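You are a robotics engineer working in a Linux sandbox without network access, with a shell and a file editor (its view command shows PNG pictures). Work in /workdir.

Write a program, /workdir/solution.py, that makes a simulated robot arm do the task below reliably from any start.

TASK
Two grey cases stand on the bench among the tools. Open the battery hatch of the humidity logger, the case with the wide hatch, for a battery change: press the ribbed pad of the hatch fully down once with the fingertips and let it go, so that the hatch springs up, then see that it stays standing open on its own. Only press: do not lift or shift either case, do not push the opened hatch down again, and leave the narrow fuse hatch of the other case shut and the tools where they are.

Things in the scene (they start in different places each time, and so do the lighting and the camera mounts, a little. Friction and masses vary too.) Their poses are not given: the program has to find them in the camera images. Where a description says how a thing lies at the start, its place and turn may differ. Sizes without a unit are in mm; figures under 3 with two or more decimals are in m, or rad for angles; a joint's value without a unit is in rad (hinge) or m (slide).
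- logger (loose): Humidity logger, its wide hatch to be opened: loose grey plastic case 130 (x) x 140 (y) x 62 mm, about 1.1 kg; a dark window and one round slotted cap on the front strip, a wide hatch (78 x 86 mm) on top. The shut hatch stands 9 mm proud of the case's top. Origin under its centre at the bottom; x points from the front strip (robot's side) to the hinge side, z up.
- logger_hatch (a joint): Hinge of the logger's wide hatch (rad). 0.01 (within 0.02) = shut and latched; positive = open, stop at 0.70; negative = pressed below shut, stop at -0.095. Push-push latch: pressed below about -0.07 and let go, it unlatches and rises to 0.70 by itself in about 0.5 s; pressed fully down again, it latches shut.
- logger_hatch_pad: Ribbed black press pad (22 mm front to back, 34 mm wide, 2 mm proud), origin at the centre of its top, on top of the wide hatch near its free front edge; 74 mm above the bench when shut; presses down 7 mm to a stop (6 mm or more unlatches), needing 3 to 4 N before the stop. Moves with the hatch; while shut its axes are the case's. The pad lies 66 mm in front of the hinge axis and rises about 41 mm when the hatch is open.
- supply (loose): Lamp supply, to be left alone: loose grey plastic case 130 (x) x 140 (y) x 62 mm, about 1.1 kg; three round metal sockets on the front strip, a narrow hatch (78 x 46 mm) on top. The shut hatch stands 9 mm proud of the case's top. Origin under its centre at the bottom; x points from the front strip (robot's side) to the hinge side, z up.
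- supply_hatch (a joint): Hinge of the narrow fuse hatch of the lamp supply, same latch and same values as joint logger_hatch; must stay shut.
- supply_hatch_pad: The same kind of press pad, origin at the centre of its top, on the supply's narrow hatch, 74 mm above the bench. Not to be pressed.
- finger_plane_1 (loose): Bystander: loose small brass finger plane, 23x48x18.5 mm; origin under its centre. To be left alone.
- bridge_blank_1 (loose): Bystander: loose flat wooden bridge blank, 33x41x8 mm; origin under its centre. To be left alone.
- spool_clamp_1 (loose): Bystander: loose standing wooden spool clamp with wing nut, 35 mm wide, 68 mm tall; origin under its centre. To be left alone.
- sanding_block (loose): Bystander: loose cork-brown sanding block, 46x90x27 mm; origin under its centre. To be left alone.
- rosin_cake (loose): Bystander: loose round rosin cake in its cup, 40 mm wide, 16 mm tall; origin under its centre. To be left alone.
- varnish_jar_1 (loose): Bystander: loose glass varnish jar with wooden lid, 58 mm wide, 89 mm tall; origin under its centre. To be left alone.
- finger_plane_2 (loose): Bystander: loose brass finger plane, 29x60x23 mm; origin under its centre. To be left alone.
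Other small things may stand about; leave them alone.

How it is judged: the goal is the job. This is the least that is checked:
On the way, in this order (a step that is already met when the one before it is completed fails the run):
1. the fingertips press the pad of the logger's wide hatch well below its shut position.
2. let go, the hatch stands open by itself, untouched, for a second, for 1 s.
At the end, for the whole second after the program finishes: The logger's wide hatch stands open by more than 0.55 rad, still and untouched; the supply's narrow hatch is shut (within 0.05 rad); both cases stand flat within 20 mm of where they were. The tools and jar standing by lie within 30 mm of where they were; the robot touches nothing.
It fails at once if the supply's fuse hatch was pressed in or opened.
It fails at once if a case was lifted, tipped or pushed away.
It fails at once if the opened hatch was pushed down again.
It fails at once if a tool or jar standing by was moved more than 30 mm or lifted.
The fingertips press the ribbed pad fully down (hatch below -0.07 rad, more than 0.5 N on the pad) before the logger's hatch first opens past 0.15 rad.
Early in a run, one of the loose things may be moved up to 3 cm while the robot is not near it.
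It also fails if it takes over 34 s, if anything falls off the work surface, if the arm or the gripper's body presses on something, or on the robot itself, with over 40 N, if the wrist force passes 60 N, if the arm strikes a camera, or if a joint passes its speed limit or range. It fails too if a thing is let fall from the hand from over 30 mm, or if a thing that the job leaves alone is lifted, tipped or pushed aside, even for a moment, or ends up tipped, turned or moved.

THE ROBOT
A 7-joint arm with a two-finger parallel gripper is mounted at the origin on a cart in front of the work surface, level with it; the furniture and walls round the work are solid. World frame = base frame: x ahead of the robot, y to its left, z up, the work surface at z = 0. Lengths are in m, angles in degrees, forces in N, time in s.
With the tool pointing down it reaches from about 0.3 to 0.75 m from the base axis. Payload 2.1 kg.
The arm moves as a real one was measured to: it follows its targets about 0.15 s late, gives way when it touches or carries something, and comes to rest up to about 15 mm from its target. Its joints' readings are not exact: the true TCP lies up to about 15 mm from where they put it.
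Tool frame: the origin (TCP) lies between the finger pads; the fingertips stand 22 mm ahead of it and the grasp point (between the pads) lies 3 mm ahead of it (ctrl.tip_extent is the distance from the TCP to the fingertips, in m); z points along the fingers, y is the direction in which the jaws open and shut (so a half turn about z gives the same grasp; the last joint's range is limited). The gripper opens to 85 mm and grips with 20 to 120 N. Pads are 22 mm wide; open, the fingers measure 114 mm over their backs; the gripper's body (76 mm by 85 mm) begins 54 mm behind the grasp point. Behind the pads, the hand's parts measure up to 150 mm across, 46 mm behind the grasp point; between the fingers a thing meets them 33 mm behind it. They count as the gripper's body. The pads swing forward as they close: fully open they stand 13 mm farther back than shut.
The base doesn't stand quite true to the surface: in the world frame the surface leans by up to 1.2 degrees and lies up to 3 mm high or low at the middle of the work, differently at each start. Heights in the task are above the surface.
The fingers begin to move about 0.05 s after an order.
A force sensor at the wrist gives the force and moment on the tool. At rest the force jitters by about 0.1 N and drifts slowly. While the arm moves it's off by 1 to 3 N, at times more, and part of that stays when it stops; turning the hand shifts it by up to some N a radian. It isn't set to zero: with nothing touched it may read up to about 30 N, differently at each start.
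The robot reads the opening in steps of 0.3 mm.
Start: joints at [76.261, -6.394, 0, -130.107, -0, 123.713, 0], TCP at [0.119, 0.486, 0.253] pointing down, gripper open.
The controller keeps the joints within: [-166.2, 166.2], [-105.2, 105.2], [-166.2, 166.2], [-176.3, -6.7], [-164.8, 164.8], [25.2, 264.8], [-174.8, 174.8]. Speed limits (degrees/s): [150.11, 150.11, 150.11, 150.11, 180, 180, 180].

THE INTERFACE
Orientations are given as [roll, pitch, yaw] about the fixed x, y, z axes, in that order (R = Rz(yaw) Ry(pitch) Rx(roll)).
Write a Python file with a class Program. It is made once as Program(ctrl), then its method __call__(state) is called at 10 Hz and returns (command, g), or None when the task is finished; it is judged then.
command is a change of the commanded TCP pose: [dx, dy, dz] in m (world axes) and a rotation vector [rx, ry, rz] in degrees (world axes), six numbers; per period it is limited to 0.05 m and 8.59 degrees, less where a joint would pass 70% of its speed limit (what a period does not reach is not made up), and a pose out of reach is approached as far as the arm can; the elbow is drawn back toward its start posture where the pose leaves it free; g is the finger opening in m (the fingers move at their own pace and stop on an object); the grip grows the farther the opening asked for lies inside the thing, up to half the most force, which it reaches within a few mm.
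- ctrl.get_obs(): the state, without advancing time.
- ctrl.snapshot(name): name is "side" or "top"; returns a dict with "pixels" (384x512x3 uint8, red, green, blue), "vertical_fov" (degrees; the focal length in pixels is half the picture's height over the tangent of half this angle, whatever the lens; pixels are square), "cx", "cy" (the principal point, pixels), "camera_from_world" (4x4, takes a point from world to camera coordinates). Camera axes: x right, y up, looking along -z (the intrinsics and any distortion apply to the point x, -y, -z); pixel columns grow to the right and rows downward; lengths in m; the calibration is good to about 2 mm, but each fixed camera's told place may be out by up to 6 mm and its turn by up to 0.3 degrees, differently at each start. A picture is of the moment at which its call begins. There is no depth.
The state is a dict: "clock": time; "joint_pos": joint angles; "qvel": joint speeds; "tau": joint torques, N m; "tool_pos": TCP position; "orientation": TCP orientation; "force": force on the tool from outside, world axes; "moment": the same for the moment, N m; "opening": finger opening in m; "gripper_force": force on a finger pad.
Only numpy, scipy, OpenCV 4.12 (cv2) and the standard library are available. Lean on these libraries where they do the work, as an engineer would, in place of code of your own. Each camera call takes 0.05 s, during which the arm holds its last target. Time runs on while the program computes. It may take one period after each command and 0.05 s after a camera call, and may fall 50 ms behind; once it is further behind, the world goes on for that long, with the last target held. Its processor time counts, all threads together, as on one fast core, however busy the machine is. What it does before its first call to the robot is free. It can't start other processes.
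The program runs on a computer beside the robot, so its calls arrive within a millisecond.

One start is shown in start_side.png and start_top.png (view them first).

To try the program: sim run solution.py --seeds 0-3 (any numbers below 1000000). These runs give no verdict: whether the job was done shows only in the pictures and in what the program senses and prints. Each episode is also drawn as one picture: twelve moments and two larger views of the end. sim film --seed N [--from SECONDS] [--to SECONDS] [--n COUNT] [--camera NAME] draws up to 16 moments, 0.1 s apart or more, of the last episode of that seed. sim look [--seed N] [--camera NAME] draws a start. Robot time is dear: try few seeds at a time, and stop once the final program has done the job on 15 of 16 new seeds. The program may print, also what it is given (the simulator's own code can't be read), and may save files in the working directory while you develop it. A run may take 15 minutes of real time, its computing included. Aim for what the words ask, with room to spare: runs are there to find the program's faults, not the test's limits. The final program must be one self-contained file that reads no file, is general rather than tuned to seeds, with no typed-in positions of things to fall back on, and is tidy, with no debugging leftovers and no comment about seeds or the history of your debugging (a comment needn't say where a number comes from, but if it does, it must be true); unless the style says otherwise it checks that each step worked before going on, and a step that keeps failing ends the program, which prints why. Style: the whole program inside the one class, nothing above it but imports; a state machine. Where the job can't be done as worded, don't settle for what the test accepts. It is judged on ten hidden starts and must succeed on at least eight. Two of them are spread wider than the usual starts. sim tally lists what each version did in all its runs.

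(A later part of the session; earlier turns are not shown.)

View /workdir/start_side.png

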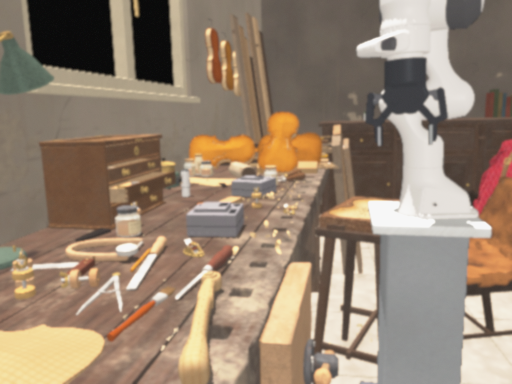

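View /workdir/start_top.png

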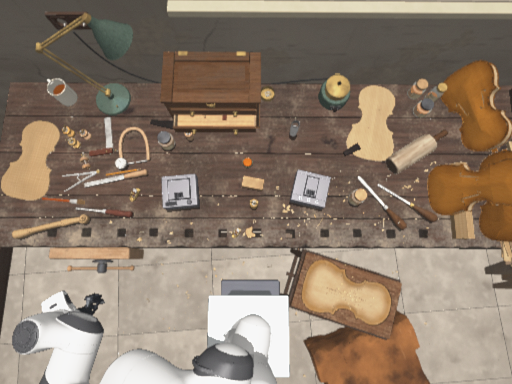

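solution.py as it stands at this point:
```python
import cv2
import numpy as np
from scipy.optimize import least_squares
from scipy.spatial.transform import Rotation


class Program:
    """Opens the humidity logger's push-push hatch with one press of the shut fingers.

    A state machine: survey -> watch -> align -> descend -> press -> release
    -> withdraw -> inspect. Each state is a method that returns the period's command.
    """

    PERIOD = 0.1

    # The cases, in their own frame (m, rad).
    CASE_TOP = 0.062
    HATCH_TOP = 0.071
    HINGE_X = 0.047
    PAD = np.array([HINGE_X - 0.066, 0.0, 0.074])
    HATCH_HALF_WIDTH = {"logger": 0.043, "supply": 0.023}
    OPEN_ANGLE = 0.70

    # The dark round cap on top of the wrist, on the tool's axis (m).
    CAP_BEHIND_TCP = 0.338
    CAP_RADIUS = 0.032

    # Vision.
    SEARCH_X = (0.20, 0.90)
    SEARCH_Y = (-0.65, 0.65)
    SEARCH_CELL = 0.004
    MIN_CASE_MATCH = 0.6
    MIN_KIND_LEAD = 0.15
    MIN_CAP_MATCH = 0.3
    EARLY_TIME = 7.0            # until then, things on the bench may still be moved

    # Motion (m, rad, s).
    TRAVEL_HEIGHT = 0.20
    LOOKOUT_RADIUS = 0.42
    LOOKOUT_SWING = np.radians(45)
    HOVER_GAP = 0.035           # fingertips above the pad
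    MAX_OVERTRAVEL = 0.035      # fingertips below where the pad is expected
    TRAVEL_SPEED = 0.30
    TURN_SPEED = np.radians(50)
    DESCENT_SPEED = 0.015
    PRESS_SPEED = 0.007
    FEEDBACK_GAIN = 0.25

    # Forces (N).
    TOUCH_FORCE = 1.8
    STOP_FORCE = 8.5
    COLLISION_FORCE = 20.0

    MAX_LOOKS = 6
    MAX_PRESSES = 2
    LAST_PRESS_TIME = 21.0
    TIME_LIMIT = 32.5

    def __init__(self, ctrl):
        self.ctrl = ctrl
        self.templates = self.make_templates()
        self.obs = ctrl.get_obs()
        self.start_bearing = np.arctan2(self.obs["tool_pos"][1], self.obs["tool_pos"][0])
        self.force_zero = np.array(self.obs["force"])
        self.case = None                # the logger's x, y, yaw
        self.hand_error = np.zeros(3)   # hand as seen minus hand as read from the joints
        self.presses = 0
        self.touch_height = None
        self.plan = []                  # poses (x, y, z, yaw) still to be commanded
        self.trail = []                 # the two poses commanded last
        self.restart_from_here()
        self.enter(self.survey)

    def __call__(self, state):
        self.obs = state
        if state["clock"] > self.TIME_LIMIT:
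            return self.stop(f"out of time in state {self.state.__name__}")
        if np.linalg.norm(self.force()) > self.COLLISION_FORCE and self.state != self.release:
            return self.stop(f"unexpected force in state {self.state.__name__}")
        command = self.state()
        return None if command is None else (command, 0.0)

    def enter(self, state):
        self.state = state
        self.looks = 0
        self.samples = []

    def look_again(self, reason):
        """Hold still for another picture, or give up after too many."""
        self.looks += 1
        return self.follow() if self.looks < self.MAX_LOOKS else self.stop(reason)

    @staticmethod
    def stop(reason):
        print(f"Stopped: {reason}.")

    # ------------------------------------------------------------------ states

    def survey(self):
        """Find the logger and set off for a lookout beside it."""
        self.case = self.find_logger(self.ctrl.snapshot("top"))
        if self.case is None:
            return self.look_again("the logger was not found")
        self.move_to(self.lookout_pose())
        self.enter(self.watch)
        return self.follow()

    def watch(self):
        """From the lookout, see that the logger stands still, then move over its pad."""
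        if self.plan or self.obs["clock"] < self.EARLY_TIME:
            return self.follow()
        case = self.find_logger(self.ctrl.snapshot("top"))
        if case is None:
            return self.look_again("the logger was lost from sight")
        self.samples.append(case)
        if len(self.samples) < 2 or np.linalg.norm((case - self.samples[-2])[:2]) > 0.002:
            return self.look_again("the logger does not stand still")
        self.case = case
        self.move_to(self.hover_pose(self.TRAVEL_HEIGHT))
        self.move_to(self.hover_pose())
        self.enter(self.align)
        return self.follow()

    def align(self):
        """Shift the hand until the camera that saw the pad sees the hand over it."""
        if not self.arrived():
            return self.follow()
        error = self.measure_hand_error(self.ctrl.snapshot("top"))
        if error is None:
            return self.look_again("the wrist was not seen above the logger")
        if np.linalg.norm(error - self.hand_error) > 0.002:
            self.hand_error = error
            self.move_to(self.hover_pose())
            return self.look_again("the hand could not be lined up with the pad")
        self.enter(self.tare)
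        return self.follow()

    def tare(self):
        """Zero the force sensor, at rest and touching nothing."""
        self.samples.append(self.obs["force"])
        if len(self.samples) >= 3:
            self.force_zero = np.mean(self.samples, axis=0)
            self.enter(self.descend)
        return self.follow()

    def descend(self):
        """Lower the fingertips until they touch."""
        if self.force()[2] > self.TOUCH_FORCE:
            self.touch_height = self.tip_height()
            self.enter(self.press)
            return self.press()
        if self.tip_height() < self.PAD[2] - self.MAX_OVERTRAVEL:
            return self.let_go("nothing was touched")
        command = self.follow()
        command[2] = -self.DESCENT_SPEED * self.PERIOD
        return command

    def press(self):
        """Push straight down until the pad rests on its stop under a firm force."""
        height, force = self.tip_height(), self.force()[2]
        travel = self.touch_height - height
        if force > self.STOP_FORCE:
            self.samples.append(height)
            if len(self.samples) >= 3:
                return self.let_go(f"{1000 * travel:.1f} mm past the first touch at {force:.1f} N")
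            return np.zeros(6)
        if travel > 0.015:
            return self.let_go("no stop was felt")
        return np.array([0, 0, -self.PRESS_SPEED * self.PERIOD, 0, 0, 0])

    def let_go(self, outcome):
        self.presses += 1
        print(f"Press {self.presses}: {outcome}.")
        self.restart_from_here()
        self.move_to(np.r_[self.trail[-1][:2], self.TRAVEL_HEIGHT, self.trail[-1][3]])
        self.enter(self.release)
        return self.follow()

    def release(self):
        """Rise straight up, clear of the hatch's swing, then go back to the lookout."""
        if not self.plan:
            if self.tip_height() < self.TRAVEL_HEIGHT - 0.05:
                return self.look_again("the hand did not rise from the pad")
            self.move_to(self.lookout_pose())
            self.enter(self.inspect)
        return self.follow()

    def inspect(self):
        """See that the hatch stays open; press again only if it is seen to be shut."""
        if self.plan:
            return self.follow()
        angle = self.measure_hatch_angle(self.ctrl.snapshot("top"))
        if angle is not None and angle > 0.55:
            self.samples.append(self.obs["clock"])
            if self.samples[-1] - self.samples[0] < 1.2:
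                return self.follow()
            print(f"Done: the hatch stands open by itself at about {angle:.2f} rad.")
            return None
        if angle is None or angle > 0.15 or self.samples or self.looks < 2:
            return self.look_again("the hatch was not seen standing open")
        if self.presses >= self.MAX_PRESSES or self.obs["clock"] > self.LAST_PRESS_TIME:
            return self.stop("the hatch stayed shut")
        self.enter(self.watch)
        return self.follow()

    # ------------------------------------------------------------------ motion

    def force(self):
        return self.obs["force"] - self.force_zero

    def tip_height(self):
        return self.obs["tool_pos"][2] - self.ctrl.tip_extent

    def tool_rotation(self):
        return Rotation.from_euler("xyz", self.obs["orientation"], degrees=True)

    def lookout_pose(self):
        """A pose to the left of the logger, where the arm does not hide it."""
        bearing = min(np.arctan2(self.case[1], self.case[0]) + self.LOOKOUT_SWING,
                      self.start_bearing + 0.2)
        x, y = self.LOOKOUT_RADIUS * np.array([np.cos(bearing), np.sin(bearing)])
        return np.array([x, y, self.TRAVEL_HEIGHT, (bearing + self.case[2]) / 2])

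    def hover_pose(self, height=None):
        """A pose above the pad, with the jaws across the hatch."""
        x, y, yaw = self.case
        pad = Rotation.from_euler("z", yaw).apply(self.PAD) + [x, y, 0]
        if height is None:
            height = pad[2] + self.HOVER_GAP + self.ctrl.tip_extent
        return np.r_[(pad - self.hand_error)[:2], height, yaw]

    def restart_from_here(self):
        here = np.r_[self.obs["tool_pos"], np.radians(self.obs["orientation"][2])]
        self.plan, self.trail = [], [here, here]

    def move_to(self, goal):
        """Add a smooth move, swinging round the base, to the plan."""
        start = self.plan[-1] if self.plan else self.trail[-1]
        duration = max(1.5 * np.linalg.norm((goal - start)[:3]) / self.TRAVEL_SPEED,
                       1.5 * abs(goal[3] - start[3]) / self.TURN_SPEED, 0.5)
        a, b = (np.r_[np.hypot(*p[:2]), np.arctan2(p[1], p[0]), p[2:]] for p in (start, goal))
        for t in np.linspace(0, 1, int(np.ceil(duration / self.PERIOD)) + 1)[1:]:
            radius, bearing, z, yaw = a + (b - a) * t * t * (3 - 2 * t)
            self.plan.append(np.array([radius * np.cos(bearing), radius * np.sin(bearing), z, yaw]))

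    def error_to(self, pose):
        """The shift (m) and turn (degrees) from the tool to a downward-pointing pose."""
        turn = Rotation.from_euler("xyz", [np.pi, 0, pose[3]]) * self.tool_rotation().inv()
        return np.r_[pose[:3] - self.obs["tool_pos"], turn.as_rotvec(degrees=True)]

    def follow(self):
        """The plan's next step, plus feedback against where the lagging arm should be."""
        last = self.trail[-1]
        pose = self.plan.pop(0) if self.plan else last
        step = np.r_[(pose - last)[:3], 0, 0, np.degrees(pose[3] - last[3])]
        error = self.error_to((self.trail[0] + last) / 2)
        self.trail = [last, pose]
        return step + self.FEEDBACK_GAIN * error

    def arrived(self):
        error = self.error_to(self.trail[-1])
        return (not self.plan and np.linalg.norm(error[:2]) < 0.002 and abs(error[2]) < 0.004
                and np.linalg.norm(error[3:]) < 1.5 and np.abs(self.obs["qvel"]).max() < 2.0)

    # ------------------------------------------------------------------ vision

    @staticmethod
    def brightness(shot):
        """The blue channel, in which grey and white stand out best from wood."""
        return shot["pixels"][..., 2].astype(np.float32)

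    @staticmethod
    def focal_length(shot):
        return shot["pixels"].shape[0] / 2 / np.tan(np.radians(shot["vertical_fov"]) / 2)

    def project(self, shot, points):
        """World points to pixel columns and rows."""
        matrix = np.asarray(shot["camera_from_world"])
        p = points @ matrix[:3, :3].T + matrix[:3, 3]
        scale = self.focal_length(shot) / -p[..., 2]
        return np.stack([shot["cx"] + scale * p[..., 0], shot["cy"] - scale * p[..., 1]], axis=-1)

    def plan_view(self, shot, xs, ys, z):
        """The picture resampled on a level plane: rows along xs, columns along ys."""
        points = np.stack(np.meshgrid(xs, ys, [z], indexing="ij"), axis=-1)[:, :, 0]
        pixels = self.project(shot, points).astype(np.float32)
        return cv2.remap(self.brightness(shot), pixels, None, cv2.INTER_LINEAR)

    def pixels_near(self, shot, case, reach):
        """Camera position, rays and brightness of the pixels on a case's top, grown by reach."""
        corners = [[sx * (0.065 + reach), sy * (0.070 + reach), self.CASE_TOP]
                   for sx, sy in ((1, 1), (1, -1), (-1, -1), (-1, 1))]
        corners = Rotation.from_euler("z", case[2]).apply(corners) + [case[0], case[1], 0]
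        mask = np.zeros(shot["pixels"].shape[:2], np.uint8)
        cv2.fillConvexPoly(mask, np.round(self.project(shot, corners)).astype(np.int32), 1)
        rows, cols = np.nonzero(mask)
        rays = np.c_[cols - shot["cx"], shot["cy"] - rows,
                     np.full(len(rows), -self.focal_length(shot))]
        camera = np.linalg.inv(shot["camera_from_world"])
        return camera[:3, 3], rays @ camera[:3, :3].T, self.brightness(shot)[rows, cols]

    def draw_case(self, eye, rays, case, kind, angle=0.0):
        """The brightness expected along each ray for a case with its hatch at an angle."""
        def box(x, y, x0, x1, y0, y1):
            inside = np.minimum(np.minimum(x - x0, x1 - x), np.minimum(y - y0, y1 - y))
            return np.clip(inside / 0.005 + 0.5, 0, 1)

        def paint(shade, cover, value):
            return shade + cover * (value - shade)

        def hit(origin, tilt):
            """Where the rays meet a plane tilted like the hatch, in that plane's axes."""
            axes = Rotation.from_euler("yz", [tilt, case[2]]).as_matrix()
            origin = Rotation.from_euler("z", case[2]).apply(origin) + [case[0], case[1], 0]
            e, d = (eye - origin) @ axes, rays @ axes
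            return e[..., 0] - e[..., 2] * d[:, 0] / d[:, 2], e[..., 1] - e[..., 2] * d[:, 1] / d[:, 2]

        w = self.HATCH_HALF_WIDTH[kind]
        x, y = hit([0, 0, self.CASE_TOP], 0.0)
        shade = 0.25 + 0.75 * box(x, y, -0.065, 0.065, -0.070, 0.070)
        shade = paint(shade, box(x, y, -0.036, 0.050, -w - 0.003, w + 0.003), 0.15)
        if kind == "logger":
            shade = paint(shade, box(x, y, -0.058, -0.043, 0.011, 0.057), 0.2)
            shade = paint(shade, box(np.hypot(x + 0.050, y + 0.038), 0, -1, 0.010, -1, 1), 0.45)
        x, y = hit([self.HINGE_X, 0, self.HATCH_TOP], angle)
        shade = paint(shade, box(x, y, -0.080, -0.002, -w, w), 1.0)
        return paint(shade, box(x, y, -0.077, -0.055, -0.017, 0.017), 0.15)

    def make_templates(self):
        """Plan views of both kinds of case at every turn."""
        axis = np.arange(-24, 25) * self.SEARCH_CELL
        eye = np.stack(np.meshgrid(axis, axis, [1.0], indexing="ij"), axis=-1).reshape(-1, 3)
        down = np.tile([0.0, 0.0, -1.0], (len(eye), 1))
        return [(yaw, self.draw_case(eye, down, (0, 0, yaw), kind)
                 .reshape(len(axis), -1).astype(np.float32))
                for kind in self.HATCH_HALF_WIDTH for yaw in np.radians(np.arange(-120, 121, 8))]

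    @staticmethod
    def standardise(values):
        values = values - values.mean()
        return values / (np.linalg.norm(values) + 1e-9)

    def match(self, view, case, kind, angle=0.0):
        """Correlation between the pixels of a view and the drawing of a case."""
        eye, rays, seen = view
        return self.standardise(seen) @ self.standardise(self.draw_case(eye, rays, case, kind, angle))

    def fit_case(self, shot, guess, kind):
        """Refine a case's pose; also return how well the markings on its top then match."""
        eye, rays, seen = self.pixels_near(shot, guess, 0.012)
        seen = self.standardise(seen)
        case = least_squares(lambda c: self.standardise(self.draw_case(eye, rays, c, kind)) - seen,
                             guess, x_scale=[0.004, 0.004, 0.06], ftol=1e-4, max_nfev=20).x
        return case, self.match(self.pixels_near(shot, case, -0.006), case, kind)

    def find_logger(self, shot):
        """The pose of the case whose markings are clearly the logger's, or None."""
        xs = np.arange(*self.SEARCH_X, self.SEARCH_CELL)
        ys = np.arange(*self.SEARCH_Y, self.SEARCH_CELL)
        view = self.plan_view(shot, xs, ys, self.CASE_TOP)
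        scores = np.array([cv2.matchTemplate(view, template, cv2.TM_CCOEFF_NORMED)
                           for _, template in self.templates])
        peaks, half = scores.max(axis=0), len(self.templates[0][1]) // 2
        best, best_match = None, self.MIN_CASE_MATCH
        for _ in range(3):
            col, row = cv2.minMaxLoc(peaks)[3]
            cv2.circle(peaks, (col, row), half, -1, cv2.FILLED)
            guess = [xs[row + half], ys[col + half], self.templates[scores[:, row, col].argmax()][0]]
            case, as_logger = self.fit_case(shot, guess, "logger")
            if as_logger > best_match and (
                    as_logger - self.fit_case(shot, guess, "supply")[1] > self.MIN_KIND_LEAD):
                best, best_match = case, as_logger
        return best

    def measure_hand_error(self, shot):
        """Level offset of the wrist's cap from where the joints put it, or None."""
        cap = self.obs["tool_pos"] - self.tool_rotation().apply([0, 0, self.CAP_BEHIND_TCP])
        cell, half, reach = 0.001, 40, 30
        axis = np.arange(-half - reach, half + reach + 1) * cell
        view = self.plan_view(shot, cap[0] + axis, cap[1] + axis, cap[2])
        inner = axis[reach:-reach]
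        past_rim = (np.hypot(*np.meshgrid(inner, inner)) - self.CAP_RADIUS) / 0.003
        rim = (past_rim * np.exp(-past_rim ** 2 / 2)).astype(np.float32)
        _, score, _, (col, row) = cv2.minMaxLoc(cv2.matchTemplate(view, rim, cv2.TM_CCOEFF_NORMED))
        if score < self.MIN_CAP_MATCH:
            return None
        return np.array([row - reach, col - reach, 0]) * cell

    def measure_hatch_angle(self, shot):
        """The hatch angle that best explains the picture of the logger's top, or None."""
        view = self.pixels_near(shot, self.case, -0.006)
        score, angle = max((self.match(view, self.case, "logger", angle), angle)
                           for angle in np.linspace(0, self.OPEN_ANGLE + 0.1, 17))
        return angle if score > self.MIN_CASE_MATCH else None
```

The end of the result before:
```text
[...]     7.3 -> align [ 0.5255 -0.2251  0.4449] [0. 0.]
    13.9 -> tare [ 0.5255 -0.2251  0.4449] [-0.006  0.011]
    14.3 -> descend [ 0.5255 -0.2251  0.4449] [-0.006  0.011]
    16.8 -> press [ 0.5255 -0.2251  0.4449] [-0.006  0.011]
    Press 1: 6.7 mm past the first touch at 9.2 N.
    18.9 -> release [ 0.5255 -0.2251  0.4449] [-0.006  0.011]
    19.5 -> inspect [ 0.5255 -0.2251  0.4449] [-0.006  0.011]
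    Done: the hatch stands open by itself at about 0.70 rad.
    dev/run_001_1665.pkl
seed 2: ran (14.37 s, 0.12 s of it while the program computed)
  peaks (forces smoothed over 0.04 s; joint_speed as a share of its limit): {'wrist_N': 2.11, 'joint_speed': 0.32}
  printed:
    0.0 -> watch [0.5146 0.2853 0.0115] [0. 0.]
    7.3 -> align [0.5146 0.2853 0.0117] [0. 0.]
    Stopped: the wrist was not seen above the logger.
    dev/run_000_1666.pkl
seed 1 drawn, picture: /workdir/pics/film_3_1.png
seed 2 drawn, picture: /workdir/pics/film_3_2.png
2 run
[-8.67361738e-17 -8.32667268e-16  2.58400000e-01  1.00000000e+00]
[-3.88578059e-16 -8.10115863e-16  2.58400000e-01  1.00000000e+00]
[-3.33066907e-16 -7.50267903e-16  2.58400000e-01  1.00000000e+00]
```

```bash
cd /workdir; cat > dev/show.py <<'E'
import sys,pickle,cv2,numpy as np
sys.path.insert(0,'.')
from solution import Program
from scipy.spatial.transform import Rotation as R
def load(f):
    log,shots=pickle.load(open(f,'rb'))
    class C:
        tip_extent=.022
        def get_obs(s): return log[0][1]
    p=Program(C()); p.case=log[-1][4]; return p,log,shots
def crop(p,shot,P,r,size=300):
    u,v=p.project(shot,np.array(P)); k=size/(2*r)
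    return cv2.warpAffine(shot['pixels'][...,::-1].copy(),np.array([[k,0,size/2-k*u],[0,k,size/2-k*v]]),(size,size),flags=cv2.INTER_CUBIC)
if __name__=='__main__':
  ims=[]
  for f in sys.argv[1:]:
    p,log,shots=load(f); seen=set()
    for n,name,obs,shot in shots:
        p.obs=obs
        if n=='top' and name=='align':
            print(f,round(obs['clock'],1),p.measure_hand_error(shot))
        if (n,name) in seen and name!='align': continue
        seen.add((n,name))
        P=[*p.case[:2],.07]
        if n=='top' and name in('align','press'): P=obs['tool_pos']+[0,0,.338]
        I=crop(p,shot,P,32); cv2.putText(I,f"{name} {obs['clock']:.1f}",(3,15),0,.5,(0,255,255)); ims.append(I)
    while len(ims)%6: ims.append(ims[0]*0)
  cv2.imwrite('/tmp/show.png',np.vstack([np.hstack(ims[i:i+6]) for i in range(0,len(ims),6)]))
E
python3 dev/show.py dev/run_001* dev/run_000*; python3 -c "
import pickle,glob,numpy as np
np.set_printoptions(suppress=True,linewidth=200)
log,_=pickle.load(open(glob.glob('dev/run_001*')[0],'rb'))
for n,st,c,f,_,_ in log:
  if 9<st['clock']<20.5: print(n,round(st['clock'],2),np.round(st['tool_pos']*1e3,1),np.round(st['orientation'],1),np.round(f,1),np.round(c[:3]*1e3,1),np.abs(st['qvel']).max().round(1))
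"
```

View /tmp/show.png

```text
dev/run_001_1665.pkl 12.9 [-0.006  0.011  0.   ]
dev/run_001_1665.pkl 13.9 [-0.006  0.011  0.   ]
dev/run_000_1666.pkl 12.2 None
dev/run_000_1666.pkl 12.4 None
dev/run_000_1666.pkl 12.5 None
dev/run_000_1666.pkl 12.7 None
dev/run_000_1666.pkl 12.8 None
dev/run_000_1666.pkl 13.0 None
align 9.02 [ 518.5 -159.2  199.6] [179.3   0.9  25.4] [-1.4 -1.1 -0.9] [ -2.  -20.9   0.1] 35.2
align 9.12 [ 517.7 -184.7  199.6] [179.6   0.8  25.5] [-1.2 -0.4  0.5] [ -2.5 -16.7   0.1] 31.4
align 9.22 [ 516.  -207.   199.4] [179.8   0.8  25.6] [-0.6 -0.5  0.8] [ -2.4 -11.8   0.1] 26.5
align 9.32 [ 513.8 -225.3  199.2] [180.    0.7  25.7] [-0.9 -0.6 -0.4] [-1.9 -6.1  0.2] 20.8
align 9.42 [ 511.5 -239.3  199. ] [-179.9    0.6   25.7] [-1.4 -0.4 -0.3] [-0.9  0.3  0.2] 14.8
align 9.52 [ 509.6 -248.2  198.9] [-179.8    0.5   25.7] [-1.6 -0.9  0.1] [-0.2  4.1 -6.9] 8.3
align 9.62 [ 508.9 -250.6  198.7] [-179.7    0.5   25.8] [-1.6 -0.8  0.5] [ -0.1   4.3 -17.7] 6.7
align 9.72 [ 510.  -247.1  197.2] [-179.5    0.4   26.1] [-0.8 -0.9  1.5] [ -0.4   3.5 -23.7] 9.3
align 9.82 [ 508.4 -239.5  188.5] [-178.6    0.8   26.4] [ 0.3 -0.3  2.7] [ -0.    1.6 -22.9] 9.6
align 9.92 [ 505.6 -233.1  169.3] [-178.     1.2   26.5] [-1.2  0.4  1.1] [  0.7  -0.1 -12.8] 29.0
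align 10.02 [ 503.9 -230.1  143.3] [-178.     1.4   26.3] [-1.1  0.8 -0.8] [ 1.1 -0.8 -2.2] 37.4
align 10.12 [ 503.7 -230.1  120. ] [-178.4    1.4   26.1] [-1.  -0.3 -0.9] [ 1.2 -0.8  2.7] 29.3
align 10.22 [ 506.  -232.2  108.2] [-179.     1.2   26. ] [-0.8 -0.8 -1.2] [ 0.6 -0.3  5.7] 14.8
align 10.32 [ 508.9 -234.3  108.1] [-179.5    0.7   25.9] [-0.5 -0.7 -0.5] [-0.1  0.2  5.7] 5.0
align 10.42 [ 511.3 -235.5  113.3] [-179.9    0.1   25.8] [-1.4 -0.2 -0.7] [-0.7  0.5  4.4] 7.4
align 10.52 [ 514.1 -236.2  120.8] [179.7  -0.6  25.7] [-0.8 -1.1 -0.4] [-1.4  0.7  2.6] 8.3
align 10.62 [ 516.7 -236.5  127.7] [179.3  -1.3  25.7] [-0.4 -0.4 -0. ] [-2.1  0.8  0.8] 6.6
align 10.72 [ 517.5 -235.9  131.7] [179.2  -1.7  25.7] [-1.3 -0.5  0.5] [-2.3  0.6 -0.2] 4.5
align 10.82 [ 516.4 -234.6  132.7] [179.3  -1.8  25.7] [-1.4  0.2  0.1] [-2.   0.3 -0.4] 3.6
align 10.92 [ 514.8 -233.5  132.1] [179.4  -1.7  25.8] [-0.9  0.1  0.2] [-1.6  0.  -0.3] 3.4
align 11.02 [ 512.8 -232.8  131.1] [179.6  -1.4  25.9] [-1.2 -0.2  0. ] [-1.1 -0.1 -0. ] 4.2
align 11.12 [ 511.1 -232.6  130.4] [179.8  -1.   25.8] [-0.9 -0.2 -0. ] [-0.7 -0.2  0.1] 4.6
align 11.22 [ 509.6 -232.4  130.2] [179.9  -0.7  25.8] [-1.1 -0.   0.2] [-0.3 -0.2  0.2] 4.3
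align 11.32 [ 508.5 -232.3  130.2] [180.   -0.4  25.7] [-1.   0.4  0.1] [-0.  -0.2  0.2] 3.6
align 11.42 [ 507.6 -232.3  130.5] [-180.    -0.2   25.6] [-0.8 -0.1 -0.2] [ 0.2 -0.2  0.1] 3.0
align 11.52 [ 507.1 -232.4  130.8] [-180.    -0.1   25.6] [-0.8 -0.4  0.1] [ 0.3 -0.2  0.1] 3.0
align 11.62 [ 506.9 -232.5  130.9] [-180.    -0.    25.5] [-1.1 -0.2 -0.1] [ 0.4 -0.2  0. ] 3.0
align 11.72 [ 506.8 -232.6  130.9] [-180.    -0.    25.5] [-0.9 -0.4  0. ] [ 0.4 -0.2  0. ] 3.0
align 11.82 [ 506.8 -232.5  130.8] [-180.    -0.    25.5] [-1.  -0.3 -0.1] [ 0.4 -0.2  0. ] 3.0
align 11.92 [ 506.8 -232.5  130.8] [-180.     0.    25.5] [-1.1 -0.2 -0.1] [ 0.4 -0.2  0.1] 2.9
align 12.02 [ 506.8 -232.5  130.7] [-180.     0.    25.5] [-0.9 -0.3 -0. ] [ 0.4 -0.2  0.1] 2.8
align 12.12 [ 506.8 -232.5  130.7] [-180.    -0.    25.5] [-0.9 -0.3 -0. ] [ 0.4 -0.2  0.1] 2.7
align 12.22 [ 506.8 -232.5  130.8] [-180.    -0.    25.5] [-0.9 -0.2  0. ] [ 0.4 -0.2  0.1] 2.6
align 12.32 [ 507.  -232.5  131. ] [-180.    -0.    25.5] [-1.  -0.4 -0.1] [ 0.3 -0.2  0. ] 2.5
align 12.42 [ 507.4 -232.7  131.2] [180.   -0.1  25.5] [-1.1 -0.4  0.3] [ 0.3 -0.1 -0.1] 2.4
align 12.52 [ 507.7 -232.8  131.5] [180.   -0.1  25.5] [-1.3 -0.1  0.5] [ 0.2 -0.1 -0.1] 2.3
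align 12.62 [ 507.9 -232.9  131.7] [179.9  -0.1  25.5] [-1.  -0.1  0.3] [ 0.1 -0.1 -0.2] 2.2
align 12.72 [ 508.1 -233.   131.7] [179.9  -0.1  25.5] [-1.3 -0.1  0.3] [ 0.1 -0.1 -0.2] 2.1
align 12.82 [ 508.1 -233.   131.8] [179.9  -0.1  25.5] [-1.2 -0.   0.3] [ 0.1 -0.1 -0.2] 2.0
align 12.92 [ 508.1 -233.   131.7] [179.9  -0.1  25.5] [-1.3 -0.   0.3] [ 0.7 -1.2 -0.2] 1.9
align 13.07 [ 508.1 -233.1  131.7] [179.9  -0.1  25.5] [-1.2 -0.1  0.2] [ 1.7 -2.9 -0.2] 1.3
align 13.17 [ 508.2 -233.4  131.9] [179.9  -0.1  25.5] [-1.3  0.3  0.3] [ 2.2 -3.8 -0.2] 1.8
align 13.27 [ 508.5 -234.9  132.9] [179.9  -0.1  25.4] [-0.7  0.7 -0.2] [ 2.2 -3.7 -0.5] 2.8
align 13.37 [ 509.1 -237.8  134.6] [179.8  -0.2  25.2] [-1.1  0.4  0.4] [ 1.6 -2.1 -0.9] 4.6
align 13.47 [ 510.4 -241.6  135.7] [179.7  -0.2  25. ] [-1.4 -0.5  0.5] [ 0.9 -0.5 -1.2] 6.4
align 13.57 [ 512.1 -244.7  135.2] [179.7  -0.1  24.8] [-1.2 -0.5  0.6] [ 0.6  0.1 -1.1] 6.0
align 13.67 [ 513.7 -246.2  133.3] [179.8  -0.   24.8] [-0.7 -0.2  0.1] [ 0.2  0.5 -0.6] 5.2
align 13.77 [ 515.  -246.2  131.2] [179.9   0.1  24.9] [-0.7 -0.2 -0.2] [-0.2  0.5 -0. ] 3.7
align 13.87 [ 515.9 -245.6  129.7] [-180.     0.1   25. ] [-0.9  0.  -0.3] [-0.4  0.3  0.3] 1.9
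tare 14.07 [ 516.3 -245.1  129.3] [-180.     0.2   25.1] [-1.3 -0.2  0.2] [-0.5  0.2  0.4] 0.7
tare 14.17 [ 516.2 -245.2  129.4] [-180.     0.2   25.1] [-1.1 -0.2  0.2] [-0.5  0.2  0.4] 1.2
tare 14.27 [ 516.2 -245.2  129.4] [-180.     0.2   25.2] [ 0.   0.  -0.1] [-0.5  0.2  0.4] 1.3
descend 14.37 [ 516.2 -245.2  129.3] [-179.9    0.2   25.2] [-0.1  0.1 -0.1] [-0.5  0.2 -1.5] 1.3
descend 14.47 [ 516.2 -245.2  129.3] [-179.9    0.2   25.2] [-0.2  0.2 -0.2] [-0.5  0.2 -1.5] 1.3
descend 14.57 [ 516.2 -245.2  129.3] [-179.9    0.2   25.2] [-0.3  0.  -0.1] [-0.5  0.2 -1.5] 1.3
descend 14.67 [ 516.2 -245.2  129.3] [-179.9    0.1   25.3] [ 0.   0.1 -0. ] [-0.4  0.2 -1.5] 1.3
descend 14.77 [ 516.  -245.1  128.8] [-179.9    0.2   25.3] [ 0.1  0.1 -0. ] [-0.4  0.2 -1.5] 1.2
descend 14.87 [ 515.3 -244.8  127.5] [-179.8    0.3   25.3] [-0.1 -0.1  0.2] [-0.2  0.1 -1.5] 1.1
descend 14.97 [ 514.2 -244.3  125.7] [-179.6    0.4   25.3] [-0.  -0.3  0.1] [ 0.   0.  -1.5] 1.1
descend 15.07 [ 513.2 -243.9  124.2] [-179.5    0.5   25.3] [ 0.1 -0.1  0.1] [ 0.3 -0.1 -1.5] 1.0
descend 15.17 [ 512.4 -243.5  122.9] [-179.3    0.6   25.3] [-0.1 -0.2 -0.1] [ 0.5 -0.2 -1.5] 0.9
descend 15.27 [ 511.7 -243.2  121.7] [-179.2    0.7   25.4] [-0.   0.4 -0.2] [ 0.7 -0.3 -1.5] 0.9
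descend 15.37 [ 511.1 -242.9  120.6] [-179.1    0.7   25.4] [ 0.4 -0.4  0.1] [ 0.8 -0.3 -1.5] 1.0
descend 15.47 [ 510.7 -242.7  119.3] [-179.     0.8   25.4] [ 0.1 -0.3 -0. ] [ 0.9 -0.4 -1.5] 1.2
descend 15.57 [ 511.  -242.9  118. ] [-179.1    0.8   25.4] [-0.1  0.  -0.2] [ 0.8 -0.3 -1.5] 4.4
descend 15.67 [ 511.8 -243.3  116.5] [-179.3    0.6   25.4] [-0.2  0.1 -0.3] [ 0.6 -0.3 -1.5] 5.7
descend 15.77 [ 512.6 -243.6  114.8] [-179.5    0.4   25.4] [ 0.1  0.5 -0.6] [ 0.4 -0.2 -1.5] 5.7
descend 15.87 [ 513.4 -243.9  113.1] [-179.7    0.3   25.4] [-0.3 -0.3 -0.1] [ 0.3 -0.1 -1.5] 5.0
descend 15.97 [ 513.9 -244.2  111.5] [-179.9    0.1   25.4] [-0.1 -0.1  0.2] [ 0.1 -0.  -1.5] 4.1
descend 16.07 [ 514.3 -244.3  110.1] [-180.     0.1   25.5] [-0.3 -0.2 -0.3] [ 0.   0.  -1.5] 3.3
descend 16.17 [ 514.5 -244.4  108.6] [180.    0.   25.5] [-0.1  0.3  0.2] [-0.   0.  -1.5] 2.6
descend 16.27 [ 514.5 -244.4  107.2] [179.9  -0.   25.5] [-0.   0.5 -0.1] [-0.   0.  -1.5] 2.1
descend 16.37 [ 514.5 -244.4  105.7] [179.9  -0.   25.5] [-0.1 -0.1 -0. ] [-0.   0.  -1.5] 1.8
descend 16.47 [ 514.5 -244.4  104.2] [179.9  -0.   25.5] [-0.   0.  -0.3] [-0.   0.  -1.5] 1.7
descend 16.57 [ 514.4 -244.4  102.7] [179.9  -0.   25.5] [-0.2  0.  -0.2] [-0.   0.  -1.5] 1.7
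descend 16.67 [ 514.4 -244.3  101.2] [180.   -0.   25.5] [-0.1 -0.2  0.1] [-0.   0.  -1.5] 1.7
descend 16.77 [ 514.4 -244.4  100.2] [180.    0.   25.5] [-0.6  0.1  1.9] [ 0.   0.  -0.7] 0.5
press 16.87 [ 514.3 -244.4   99.9] [180.    0.   25.5] [-0.5  0.2  2.4] [ 0.   0.  -0.7] 0.5
press 16.97 [ 514.3 -244.4   99.7] [180.   -0.   25.5] [-0.6  0.   2.8] [ 0.   0.  -0.7] 0.6
press 17.07 [ 514.3 -244.4   99.2] [180.   -0.   25.5] [-0.8  0.1  2.6] [ 0.   0.  -0.7] 0.9
press 17.17 [ 514.2 -244.4   98.5] [180.   -0.   25.5] [-0.6  0.3  2.8] [ 0.   0.  -0.7] 0.9
press 17.27 [ 514.1 -244.5   97.8] [180.   -0.   25.5] [-0.8  0.1  2.8] [ 0.   0.  -0.7] 0.8
press 17.37 [ 514.1 -244.5   97.3] [180.   -0.   25.5] [-0.6  0.1  2.8] [ 0.   0.  -0.7] 0.6
press 17.47 [ 514.1 -244.5   96.8] [180.   -0.   25.5] [-0.7  0.3  3.2] [ 0.   0.  -0.7] 0.7
press 17.57 [ 514.  -244.5   96.2] [180.   -0.   25.5] [-0.9  0.3  3.3] [ 0.   0.  -0.7] 0.8
press 17.67 [ 514.  -244.5   95.6] [180.   -0.   25.6] [-1.   0.3  3.3] [ 0.   0.  -0.7] 0.9
press 17.77 [ 514.  -244.5   94.9] [180.   -0.   25.6] [-1.1  0.3  3.4] [ 0.   0.  -0.7] 0.8
press 17.87 [ 513.9 -244.5   94.2] [180.   -0.   25.6] [-0.6  0.4  3.6] [ 0.   0.  -0.7] 0.8
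press 17.97 [ 513.9 -244.6   93.8] [180.   -0.   25.6] [-1.6  0.8  5.5] [ 0.   0.  -0.7] 0.3
press 18.07 [ 513.9 -244.6   93.8] [180.   -0.   25.6] [-1.6  0.8  5.7] [ 0.   0.  -0.7] 0.3
press 18.17 [ 513.9 -244.5   93.7] [180.   -0.   25.6] [-1.6  0.5  5.8] [ 0.   0.  -0.7] 0.2
press 18.27 [ 513.9 -244.5   93.7] [179.9  -0.   25.6] [-1.6  0.6  6.4] [ 0.   0.  -0.7] 0.4
press 18.37 [ 513.9 -244.5   93.6] [179.9  -0.   25.6] [-1.7  0.6  7.2] [ 0.   0.  -0.7] 0.2
press 18.47 [ 513.9 -244.5   93.6] [179.9  -0.   25.6] [-2.   0.6  7.9] [ 0.   0.  -0.7] 0.3
press 18.57 [ 513.9 -244.5   93.5] [179.9  -0.   25.6] [-2.3  0.8  8.6] [0. 0. 0.] 0.2
press 18.77 [ 513.9 -244.5   93.4] [179.9  -0.1  25.6] [-2.2  1.   9.2] [0. 0. 0.] 0.0
press 18.87 [ 513.9 -244.5   93.4] [179.9  -0.1  25.6] [-2.2  0.7  9.2] [ 0.  -0.   7.9] 0.1
release 18.97 [ 513.9 -244.5   93.4] [179.9  -0.1  25.6] [-2.3  0.8  9.1] [-0.   0.  20.7] 0.2
release 19.07 [ 514.1 -244.6   93.9] [179.9  -0.1  25.6] [-2.7  0.7  4.4] [-0.  0. 30.] 1.3
release 19.17 [ 516.  -245.3   98.4] [179.5  -0.4  25.7] [-2.5 -0.1 -0.8] [-0.5  0.2 34.5] 8.5
release 19.27 [ 522.6 -247.6  115.9] [178.6  -1.2  25.7] [ 0.7 -0.4 -3.3] [-2.2  0.8 30.6] 23.3
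release 19.37 [ 527.5 -249.4  148.4] [178.3  -1.5  25.8] [ 0.5 -1.4 -1.5] [-3.4  1.2 16.4] 48.0
release 19.47 [ 527.2 -249.1  188.2] [178.4  -1.6  25.8] [ 0.1 -0.7  0.9] [-2.9  4.3  2. ] 52.6
inspect 19.57 [ 521.3 -246.4  220.4] [178.8  -1.4  25.7] [ 0.4 -0.5  2.3] [-0.7 10.1 -5.1] 35.7
inspect 19.67 [ 514.3 -242.3  234.3] [179.4  -1.   25.8] [-1.7 -0.8  2.9] [ 1.6 15.9 -8.6] 14.7
inspect 19.77 [ 511.  -235.3  230.6] [-179.9   -0.5   26.3] [ 0.6 -1.9  1.3] [ 2.6 21.7 -7.6] 9.2
inspect 19.87 [ 508.2 -221.5  218.3] [-178.7    0.4   26.8] [-0.1 -1.7 -0.3] [ 3.  26.3 -4.6] 13.1
inspect 19.97 [ 508.7 -200.6  206.9] [-177.6    1.2   26.9] [-0.  -1.  -0.5] [ 2.  29.5 -1.7] 24.7
inspect 20.07 [ 513.3 -174.6  199.5] [-177.4    1.5   26.8] [-1.5 -1.5  0.4] [-0.7 31.4  0.1] 33.7
inspect 20.17 [ 519.3 -145.   194.5] [-177.7    1.6   26.5] [ 0.6 -0.3  0.3] [-4.3 32.2  1.4] 38.7
inspect 20.27 [ 522.4 -113.2  192.1] [-178.1    1.6   26.1] [ 2.5  0.9 -0.8] [-7.8 32.2  2. ] 40.7
inspect 20.37 [520.9 -80.3 192.8] [-178.6    1.5   25.7] [ 1.  -1.1  0.3] [-10.6  31.3   1.8] 40.9
inspect 20.47 [514.7 -47.1 195.4] [-179.2    1.3   25.3] [ 1.5 -0.4 -1.7] [-12.7  29.8   1.1] 39.9
```

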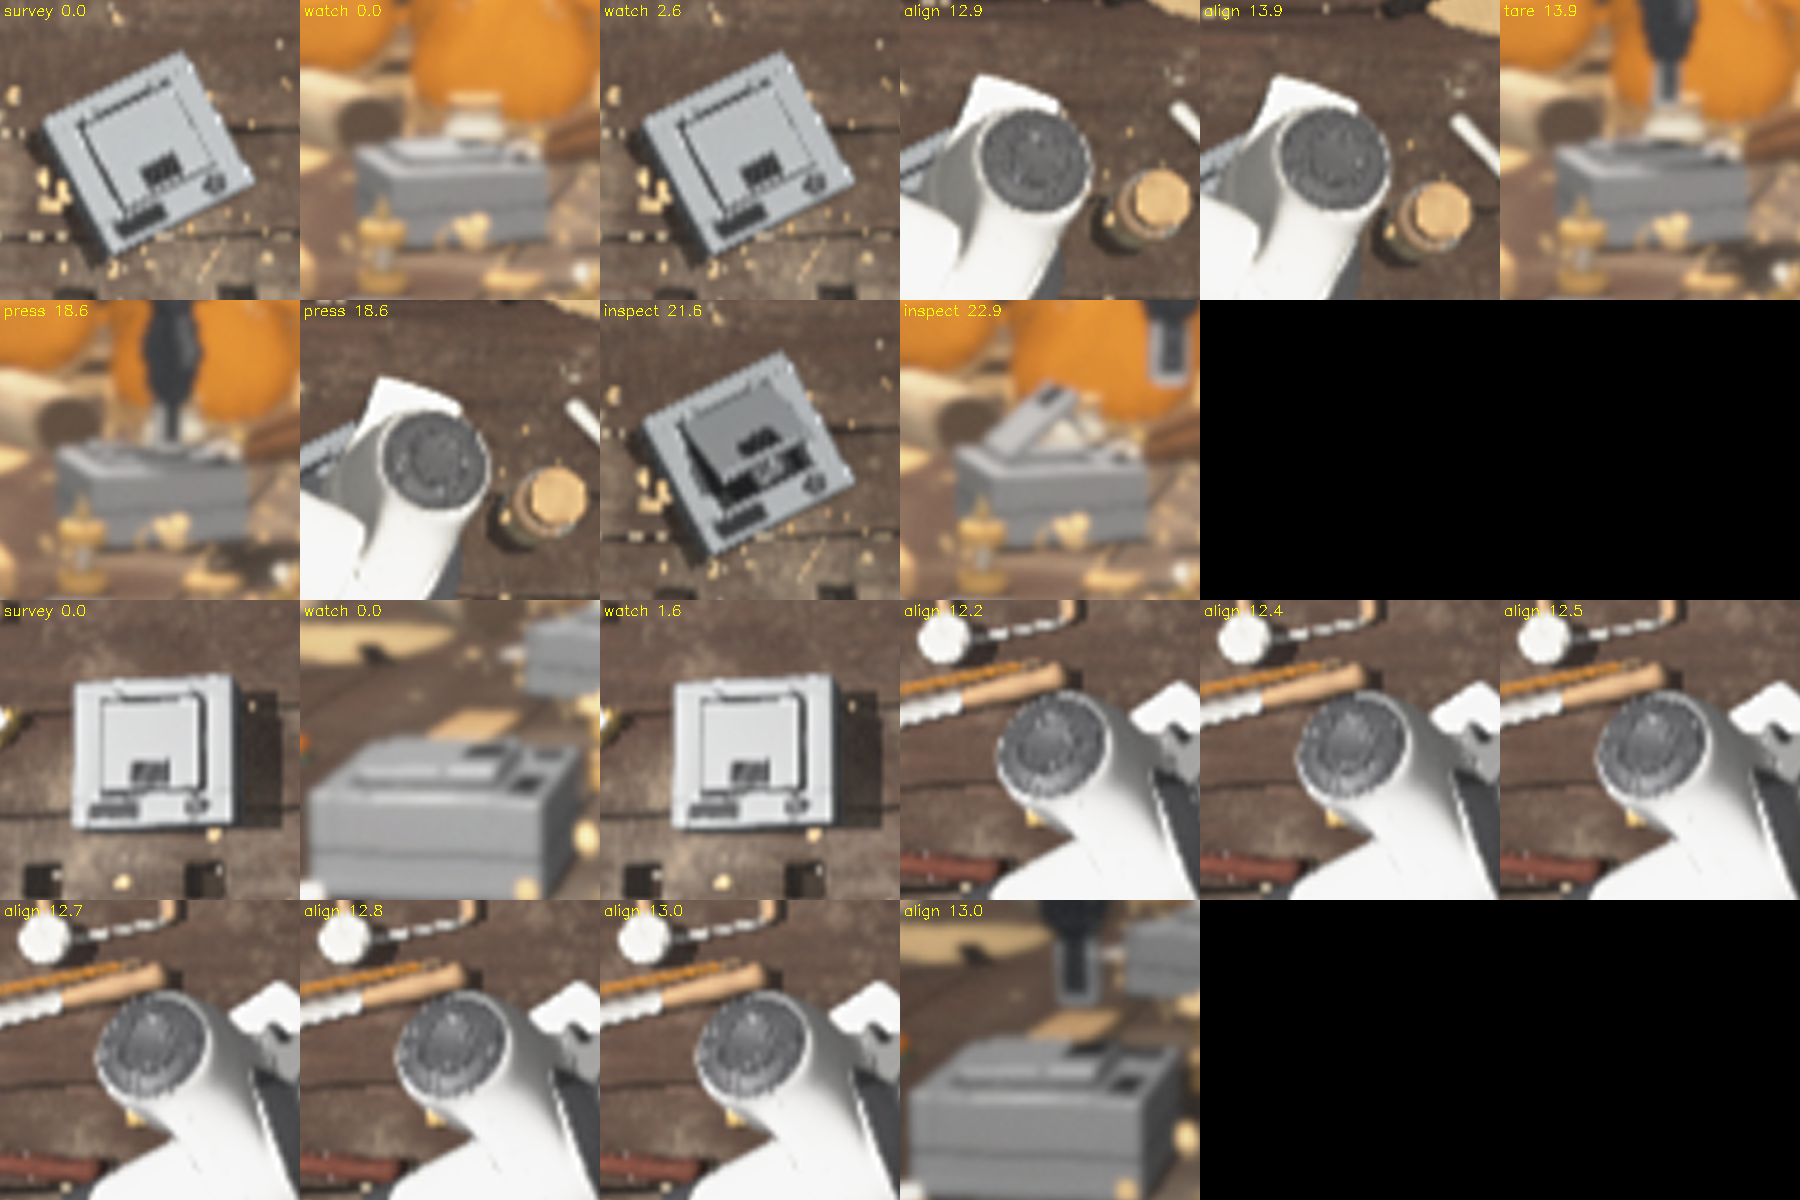

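```bash
cd /workdir; cat > dev/cap2.py <<'E'
import sys,glob,pickle,cv2,numpy as np
sys.path.insert(0,'dev')
from show import *
def meas(p,shot,H,Rr):
    cap=p.obs['tool_pos']-p.tool_rotation().apply([0,0,H])
    cell,half,reach=.001,40,30
    axis=np.arange(-half-reach,half+reach+1)*cell
    view=cv2.GaussianBlur(p.plan_view(shot,cap[0]+axis,cap[1]+axis,cap[2]),(0,0),1.0)
    slope=np.dstack(np.gradient(view)); slope/=np.linalg.norm(slope,axis=2,keepdims=True)+4
    inner=axis[reach:-reach]; g=np.dstack(np.meshgrid(inner,inner,indexing='ij')); r=np.linalg.norm(g,axis=2,keepdims=True)
    w=np.exp(-.5*((r-Rr)/.0012)**2); rim=(g/Rr*w/w.sum()).astype('f4')
    m=cv2.matchTemplate(slope.astype('f4'),rim,cv2.TM_CCORR)
    _,s,_,(c,r)=cv2.minMaxLoc(m); cv2.circle(m,(c,r),6,-1,-1)
    return (r-reach,c-reach,round(s,2),round(float(m.max()),2))
items=[]
for f in sorted(glob.glob('dev/run_*')):
    p,log,shots=load(f); items+=[(f,o,s) for n,name,o,s in shots if n=='top' and name=='align'][:1]+[(f,o,s) for n,name,o,s in shots if n=='top' and name=='watch'][-1:]
_,sh=pickle.load(open('dev/probe.pkl','rb')); items+=[('probe',sh[i]['st'],sh[i]['top']) for i in (1,2,3,6,7)]
for f,o,s in items:
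    p.obs=o; print(f,np.round(o['tool_pos'],2),[meas(p,s,.332,r) for r in (.031,.032,.033,.034)])
E
python3 dev/cap2.py
```

```text
dev/run_000_1666.pkl [0.49 0.28 0.13] [(2, 0, 0.48, 0.18), (2, 0, 0.45, 0.17), (3, 1, 0.32, 0.2), (7, 4, 0.29, 0.17)]
dev/run_000_1666.pkl [0.12 0.4  0.2 ] [(4, 1, 0.67, 0.25), (4, 1, 0.69, 0.25), (4, 2, 0.64, 0.24), (3, 3, 0.52, 0.27)]
dev/run_001_1665.pkl [ 0.51 -0.23  0.13] [(-5, 9, 0.67, 0.21), (-5, 9, 0.62, 0.26), (-5, 9, 0.5, 0.3), (-3, 7, 0.34, 0.3)]
dev/run_001_1665.pkl [0.39 0.16 0.2 ] [(-4, 5, 0.66, 0.28), (-4, 4, 0.73, 0.29), (-4, 4, 0.71, 0.29), (-4, 4, 0.55, 0.28)]
probe [0.45 0.2  0.25] [(-4, 5, 0.71, 0.29), (-4, 5, 0.76, 0.28), (-4, 5, 0.72, 0.27), (-5, 5, 0.59, 0.26)]
probe [0.5  0.2  0.15] [(-6, 4, 0.62, 0.21), (-6, 4, 0.63, 0.2), (-6, 4, 0.54, 0.21), (-6, 4, 0.35, 0.25)]
probe [ 0.5  -0.2   0.15] [(-4, 8, 0.77, 0.35), (-4, 8, 0.79, 0.3), (-4, 8, 0.72, 0.27), (-5, 8, 0.54, 0.22)]
probe [ 0.51 -0.2   0.15] [(-4, 8, 0.7, 0.31), (-4, 8, 0.75, 0.28), (-4, 8, 0.71, 0.3), (-4, 8, 0.54, 0.31)]
probe [0.51 0.2  0.15] [(-4, 5, 0.7, 0.39), (-4, 5, 0.76, 0.36), (-3, 5, 0.76, 0.32), (-3, 5, 0.68, 0.32)]
```

```bash
cd /workdir; python3 - <<'E'
s=open('solution.py').read()
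def rep(a,b):
    global s
    assert s.count(a)==1,a
    s=s.replace(a,b)
rep("CAP_BEHIND_TCP = 0.338","CAP_BEHIND_TCP = 0.330")
rep("CAP_RADIUS = 0.032","CAP_RADIUS = 0.0315")
rep("survey -> watch -> align -> descend -> press -> release\n    -> withdraw -> inspect.","survey -> watch -> align -> tare -> descend -> press\n    -> release -> inspect.")
a=s.index("        inner = axis[reach:-reach]"); b=s.index("        if score < self.MIN_CAP_MATCH")
s=s[:a]+'''        # The cap's rim is a circle all round which the picture brightens outward.
        slope = np.dstack(np.gradient(cv2.GaussianBlur(view, (0, 0), 1.0)))
        slope /= np.linalg.norm(slope, axis=2, keepdims=True) + 4.0
        outward = np.dstack(np.meshgrid(axis[reach:-reach], axis[reach:-reach], indexing="ij"))
        past_rim = np.linalg.norm(outward, axis=2, keepdims=True) - self.CAP_RADIUS
        weight = np.exp(-0.5 * (past_rim / 0.0012) ** 2)
        rim = (outward / self.CAP_RADIUS * weight / weight.sum()).astype(np.float32)
        _, score, _, (col, row) = cv2.minMaxLoc(cv2.matchTemplate(slope, rim, cv2.TM_CCORR))
'''+s[b:]
rep("the two poses commanded last","the three poses commanded last")
rep("[], [here, here]","[], [here] * 3")
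rep("self.error_to((self.trail[0] + last) / 2)","self.error_to(0.3 * self.trail[0] + 0.7 * self.trail[1])")
rep("self.trail = [last, pose]","self.trail = self.trail[1:] + [pose]")
rep("FEEDBACK_GAIN = 0.25","FEEDBACK_GAIN = 0.2")
rep("def move_to(self, goal):","def move_to(self, goal, speed=TRAVEL_SPEED):")
rep("/ self.TRAVEL_SPEED,","/ speed,")
rep("    TURN_SPEED","    APPROACH_SPEED = 0.10\n    RELEASE_SPEED = 0.20\n    TURN_SPEED")
rep("self.move_to(self.hover_pose())\n        self.enter","self.move_to(self.hover_pose(), self.APPROACH_SPEED)\n        self.enter")
rep("self.move_to(np.r_[self.trail[-1][:2], self.TRAVEL_HEIGHT, self.trail[-1][3]])","x, y, _, yaw = self.trail[-1]\n        self.move_to(np.array([x, y, self.TRAVEL_HEIGHT, yaw]), self.RELEASE_SPEED)")
rep('''        return (not self.plan and np.linalg.norm(error[:2]) < 0.002 and abs(error[2]) < 0.004
                and np.linalg.norm(error[3:]) < 1.5 and np.abs(self.obs["qvel"]).max() < 2.0)''',
'''        return (not self.plan and np.linalg.norm(error[:2]) < 0.003 and abs(error[2]) < 0.005
                and np.linalg.norm(error[3:]) < 1.5 and np.abs(self.obs["qvel"]).max() < 5.0)''')
rep('''        if len(self.samples) >= 3:
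            self.force_zero = np.mean(self.samples, axis=0)''','''        if len(self.samples) >= 5:
            self.force_zero = np.mean(self.samples[-3:], axis=0)''')
rep('''        if travel > 0.015:
            return''','''        if force < self.TOUCH_FORCE / 2:
            self.enter(self.descend)
        if height < self.PAD[2] - self.MAX_OVERTRAVEL:
            return''')
rep("kind, angle=0.0):\n        \"\"\"The brightness","kind, angle=0.0, hatch_shade=1.0):\n        \"\"\"The brightness")
rep("-w, w), 1.0)","-w, w), hatch_shade)")
rep('''    def match(self, view, case, kind, angle=0.0):''','''    def match(self, view, *drawing):''')
rep("self.draw_case(eye, rays, case, kind, angle))","self.draw_case(eye, rays, *drawing))")
rep('''        score, angle = max((self.match(view, self.case, "logger", angle), angle)
                           for angle in np.linspace(0, self.OPEN_ANGLE + 0.1, 17))''','''        # A raised hatch catches the light differently from the rest of the case.
        score, angle = max((self.match(view, self.case, "logger", angle, shade), angle)
                           for angle in np.linspace(0, self.OPEN_ANGLE + 0.1, 17)
                           for shade in (0.4, 0.7, 1.0, 1.3))''')
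open('solution.py','w').write(s)
E
cat solution.py dev/rec_tail.py > dev/rec.py; sim run dev/rec.py --seeds 2-5
```

```text
seed 2: ran (22.32 s, 0.12 s of it while the program computed)
  peaks (forces smoothed over 0.04 s; joint_speed as a share of its limit): {'wrist_N': 9.72, 'joint_speed': 0.27}
  printed:
    0.0 -> watch [0.5146 0.2853 0.0115] [0. 0.]
    7.3 -> align [0.5146 0.2853 0.0116] [0. 0.]
    11.5 -> tare [0.5146 0.2853 0.0116] [0.002 0.001]
    12.1 -> descend [0.5146 0.2853 0.0116] [0.002 0.001]
    14.5 -> press [0.5146 0.2853 0.0116] [0.002 0.001]
    Press 1: 7.3 mm past the first touch at 9.2 N.
    16.8 -> release [0.5146 0.2853 0.0116] [0.002 0.001]
    17.6 -> inspect [0.5146 0.2853 0.0116] [0.002 0.001]
    Done: the hatch stands open by itself at about 0.65 rad.
    dev/run_005_1781.pkl
seed 3: ran (22.32 s, 0.12 s of it while the program computed)
  peaks (forces smoothed over 0.04 s; joint_speed as a share of its limit): {'wrist_N': 10.11, 'joint_speed': 0.2}
  printed:
    0.0 -> watch [ 0.5627 -0.2528  0.3139] [0. 0.]
    7.3 -> align [ 0.5627 -0.2528  0.3139] [0. 0.]
    10.9 -> tare [ 0.5627 -0.2528  0.3139] [0. 0.]
    11.5 -> descend [ 0.5627 -0.2528  0.3139] [0. 0.]
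    14.4 -> press [ 0.5627 -0.2528  0.3139] [0. 0.]
    Press 1: 6.4 mm past the first touch at 9.9 N.
    16.5 -> release [ 0.5627 -0.2528  0.3139] [0. 0.]
    17.4 -> inspect [ 0.5627 -0.2528  0.3139] [0. 0.]
    Done: the hatch stands open by itself at about 0.65 rad.
    dev/run_002_1779.pkl
seed 4: ran (22.52 s, 0.07 s of it while the program computed)
  peaks (forces smoothed over 0.04 s; joint_speed as a share of its limit): {'wrist_N': 9.7, 'joint_speed': 0.25}
  printed:
    0.0 -> watch [ 0.6272  0.2221 -0.056 ] [0. 0.]
    7.2 -> align [ 0.6272  0.2221 -0.0559] [0. 0.]
    11.5 -> tare [ 0.6272  0.2221 -0.0559] [-0.007 -0.001]
    12.1 -> descend [ 0.6272  0.2221 -0.0559] [-0.007 -0.001]
    14.5 -> press [ 0.6272  0.2221 -0.0559] [-0.007 -0.001]
    Press 1: 7.0 mm past the first touch at 9.2 N.
    16.7 -> release [ 0.6272  0.2221 -0.0559] [-0.007 -0.001]
    17.5 -> inspect [ 0.6272  0.2221 -0.0559] [-0.007 -0.001]
    Done: the hatch stands open by itself at about 0.70 rad.
    dev/run_003_1780.pkl
seed 5: ran (21.97 s, 0.12 s of it while the program computed)
  peaks (forces smoothed over 0.04 s; joint_speed as a share of its limit): {'wrist_N': 10.11, 'joint_speed': 0.24}
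  printed:
    0.0 -> watch [ 0.4343 -0.1669 -0.1175] [0. 0.]
    7.3 -> align [ 0.4343 -0.1669 -0.1174] [0. 0.]
    11.0 -> tare [ 0.4343 -0.1669 -0.1174] [-0.001  0.002]
    11.6 -> descend [ 0.4343 -0.1669 -0.1174] [-0.001  0.002]
    14.5 -> press [ 0.4343 -0.1669 -0.1174] [-0.001  0.002]
    Press 1: 7.4 mm past the first touch at 9.6 N.
    16.6 -> release [ 0.4343 -0.1669 -0.1174] [-0.001  0.002]
    17.5 -> inspect [ 0.4343 -0.1669 -0.1174] [-0.001  0.002]
    Done: the hatch stands open by itself at about 0.70 rad.
    dev/run_004_1782.pkl
seed 2 drawn, picture: /workdir/pics/film_7_2.png
seed 3 drawn, picture: /workdir/pics/film_7_3.png
seed 4 drawn, picture: /workdir/pics/film_7_4.png
seed 5 drawn, picture: /workdir/pics/film_7_5.png
4 run
```

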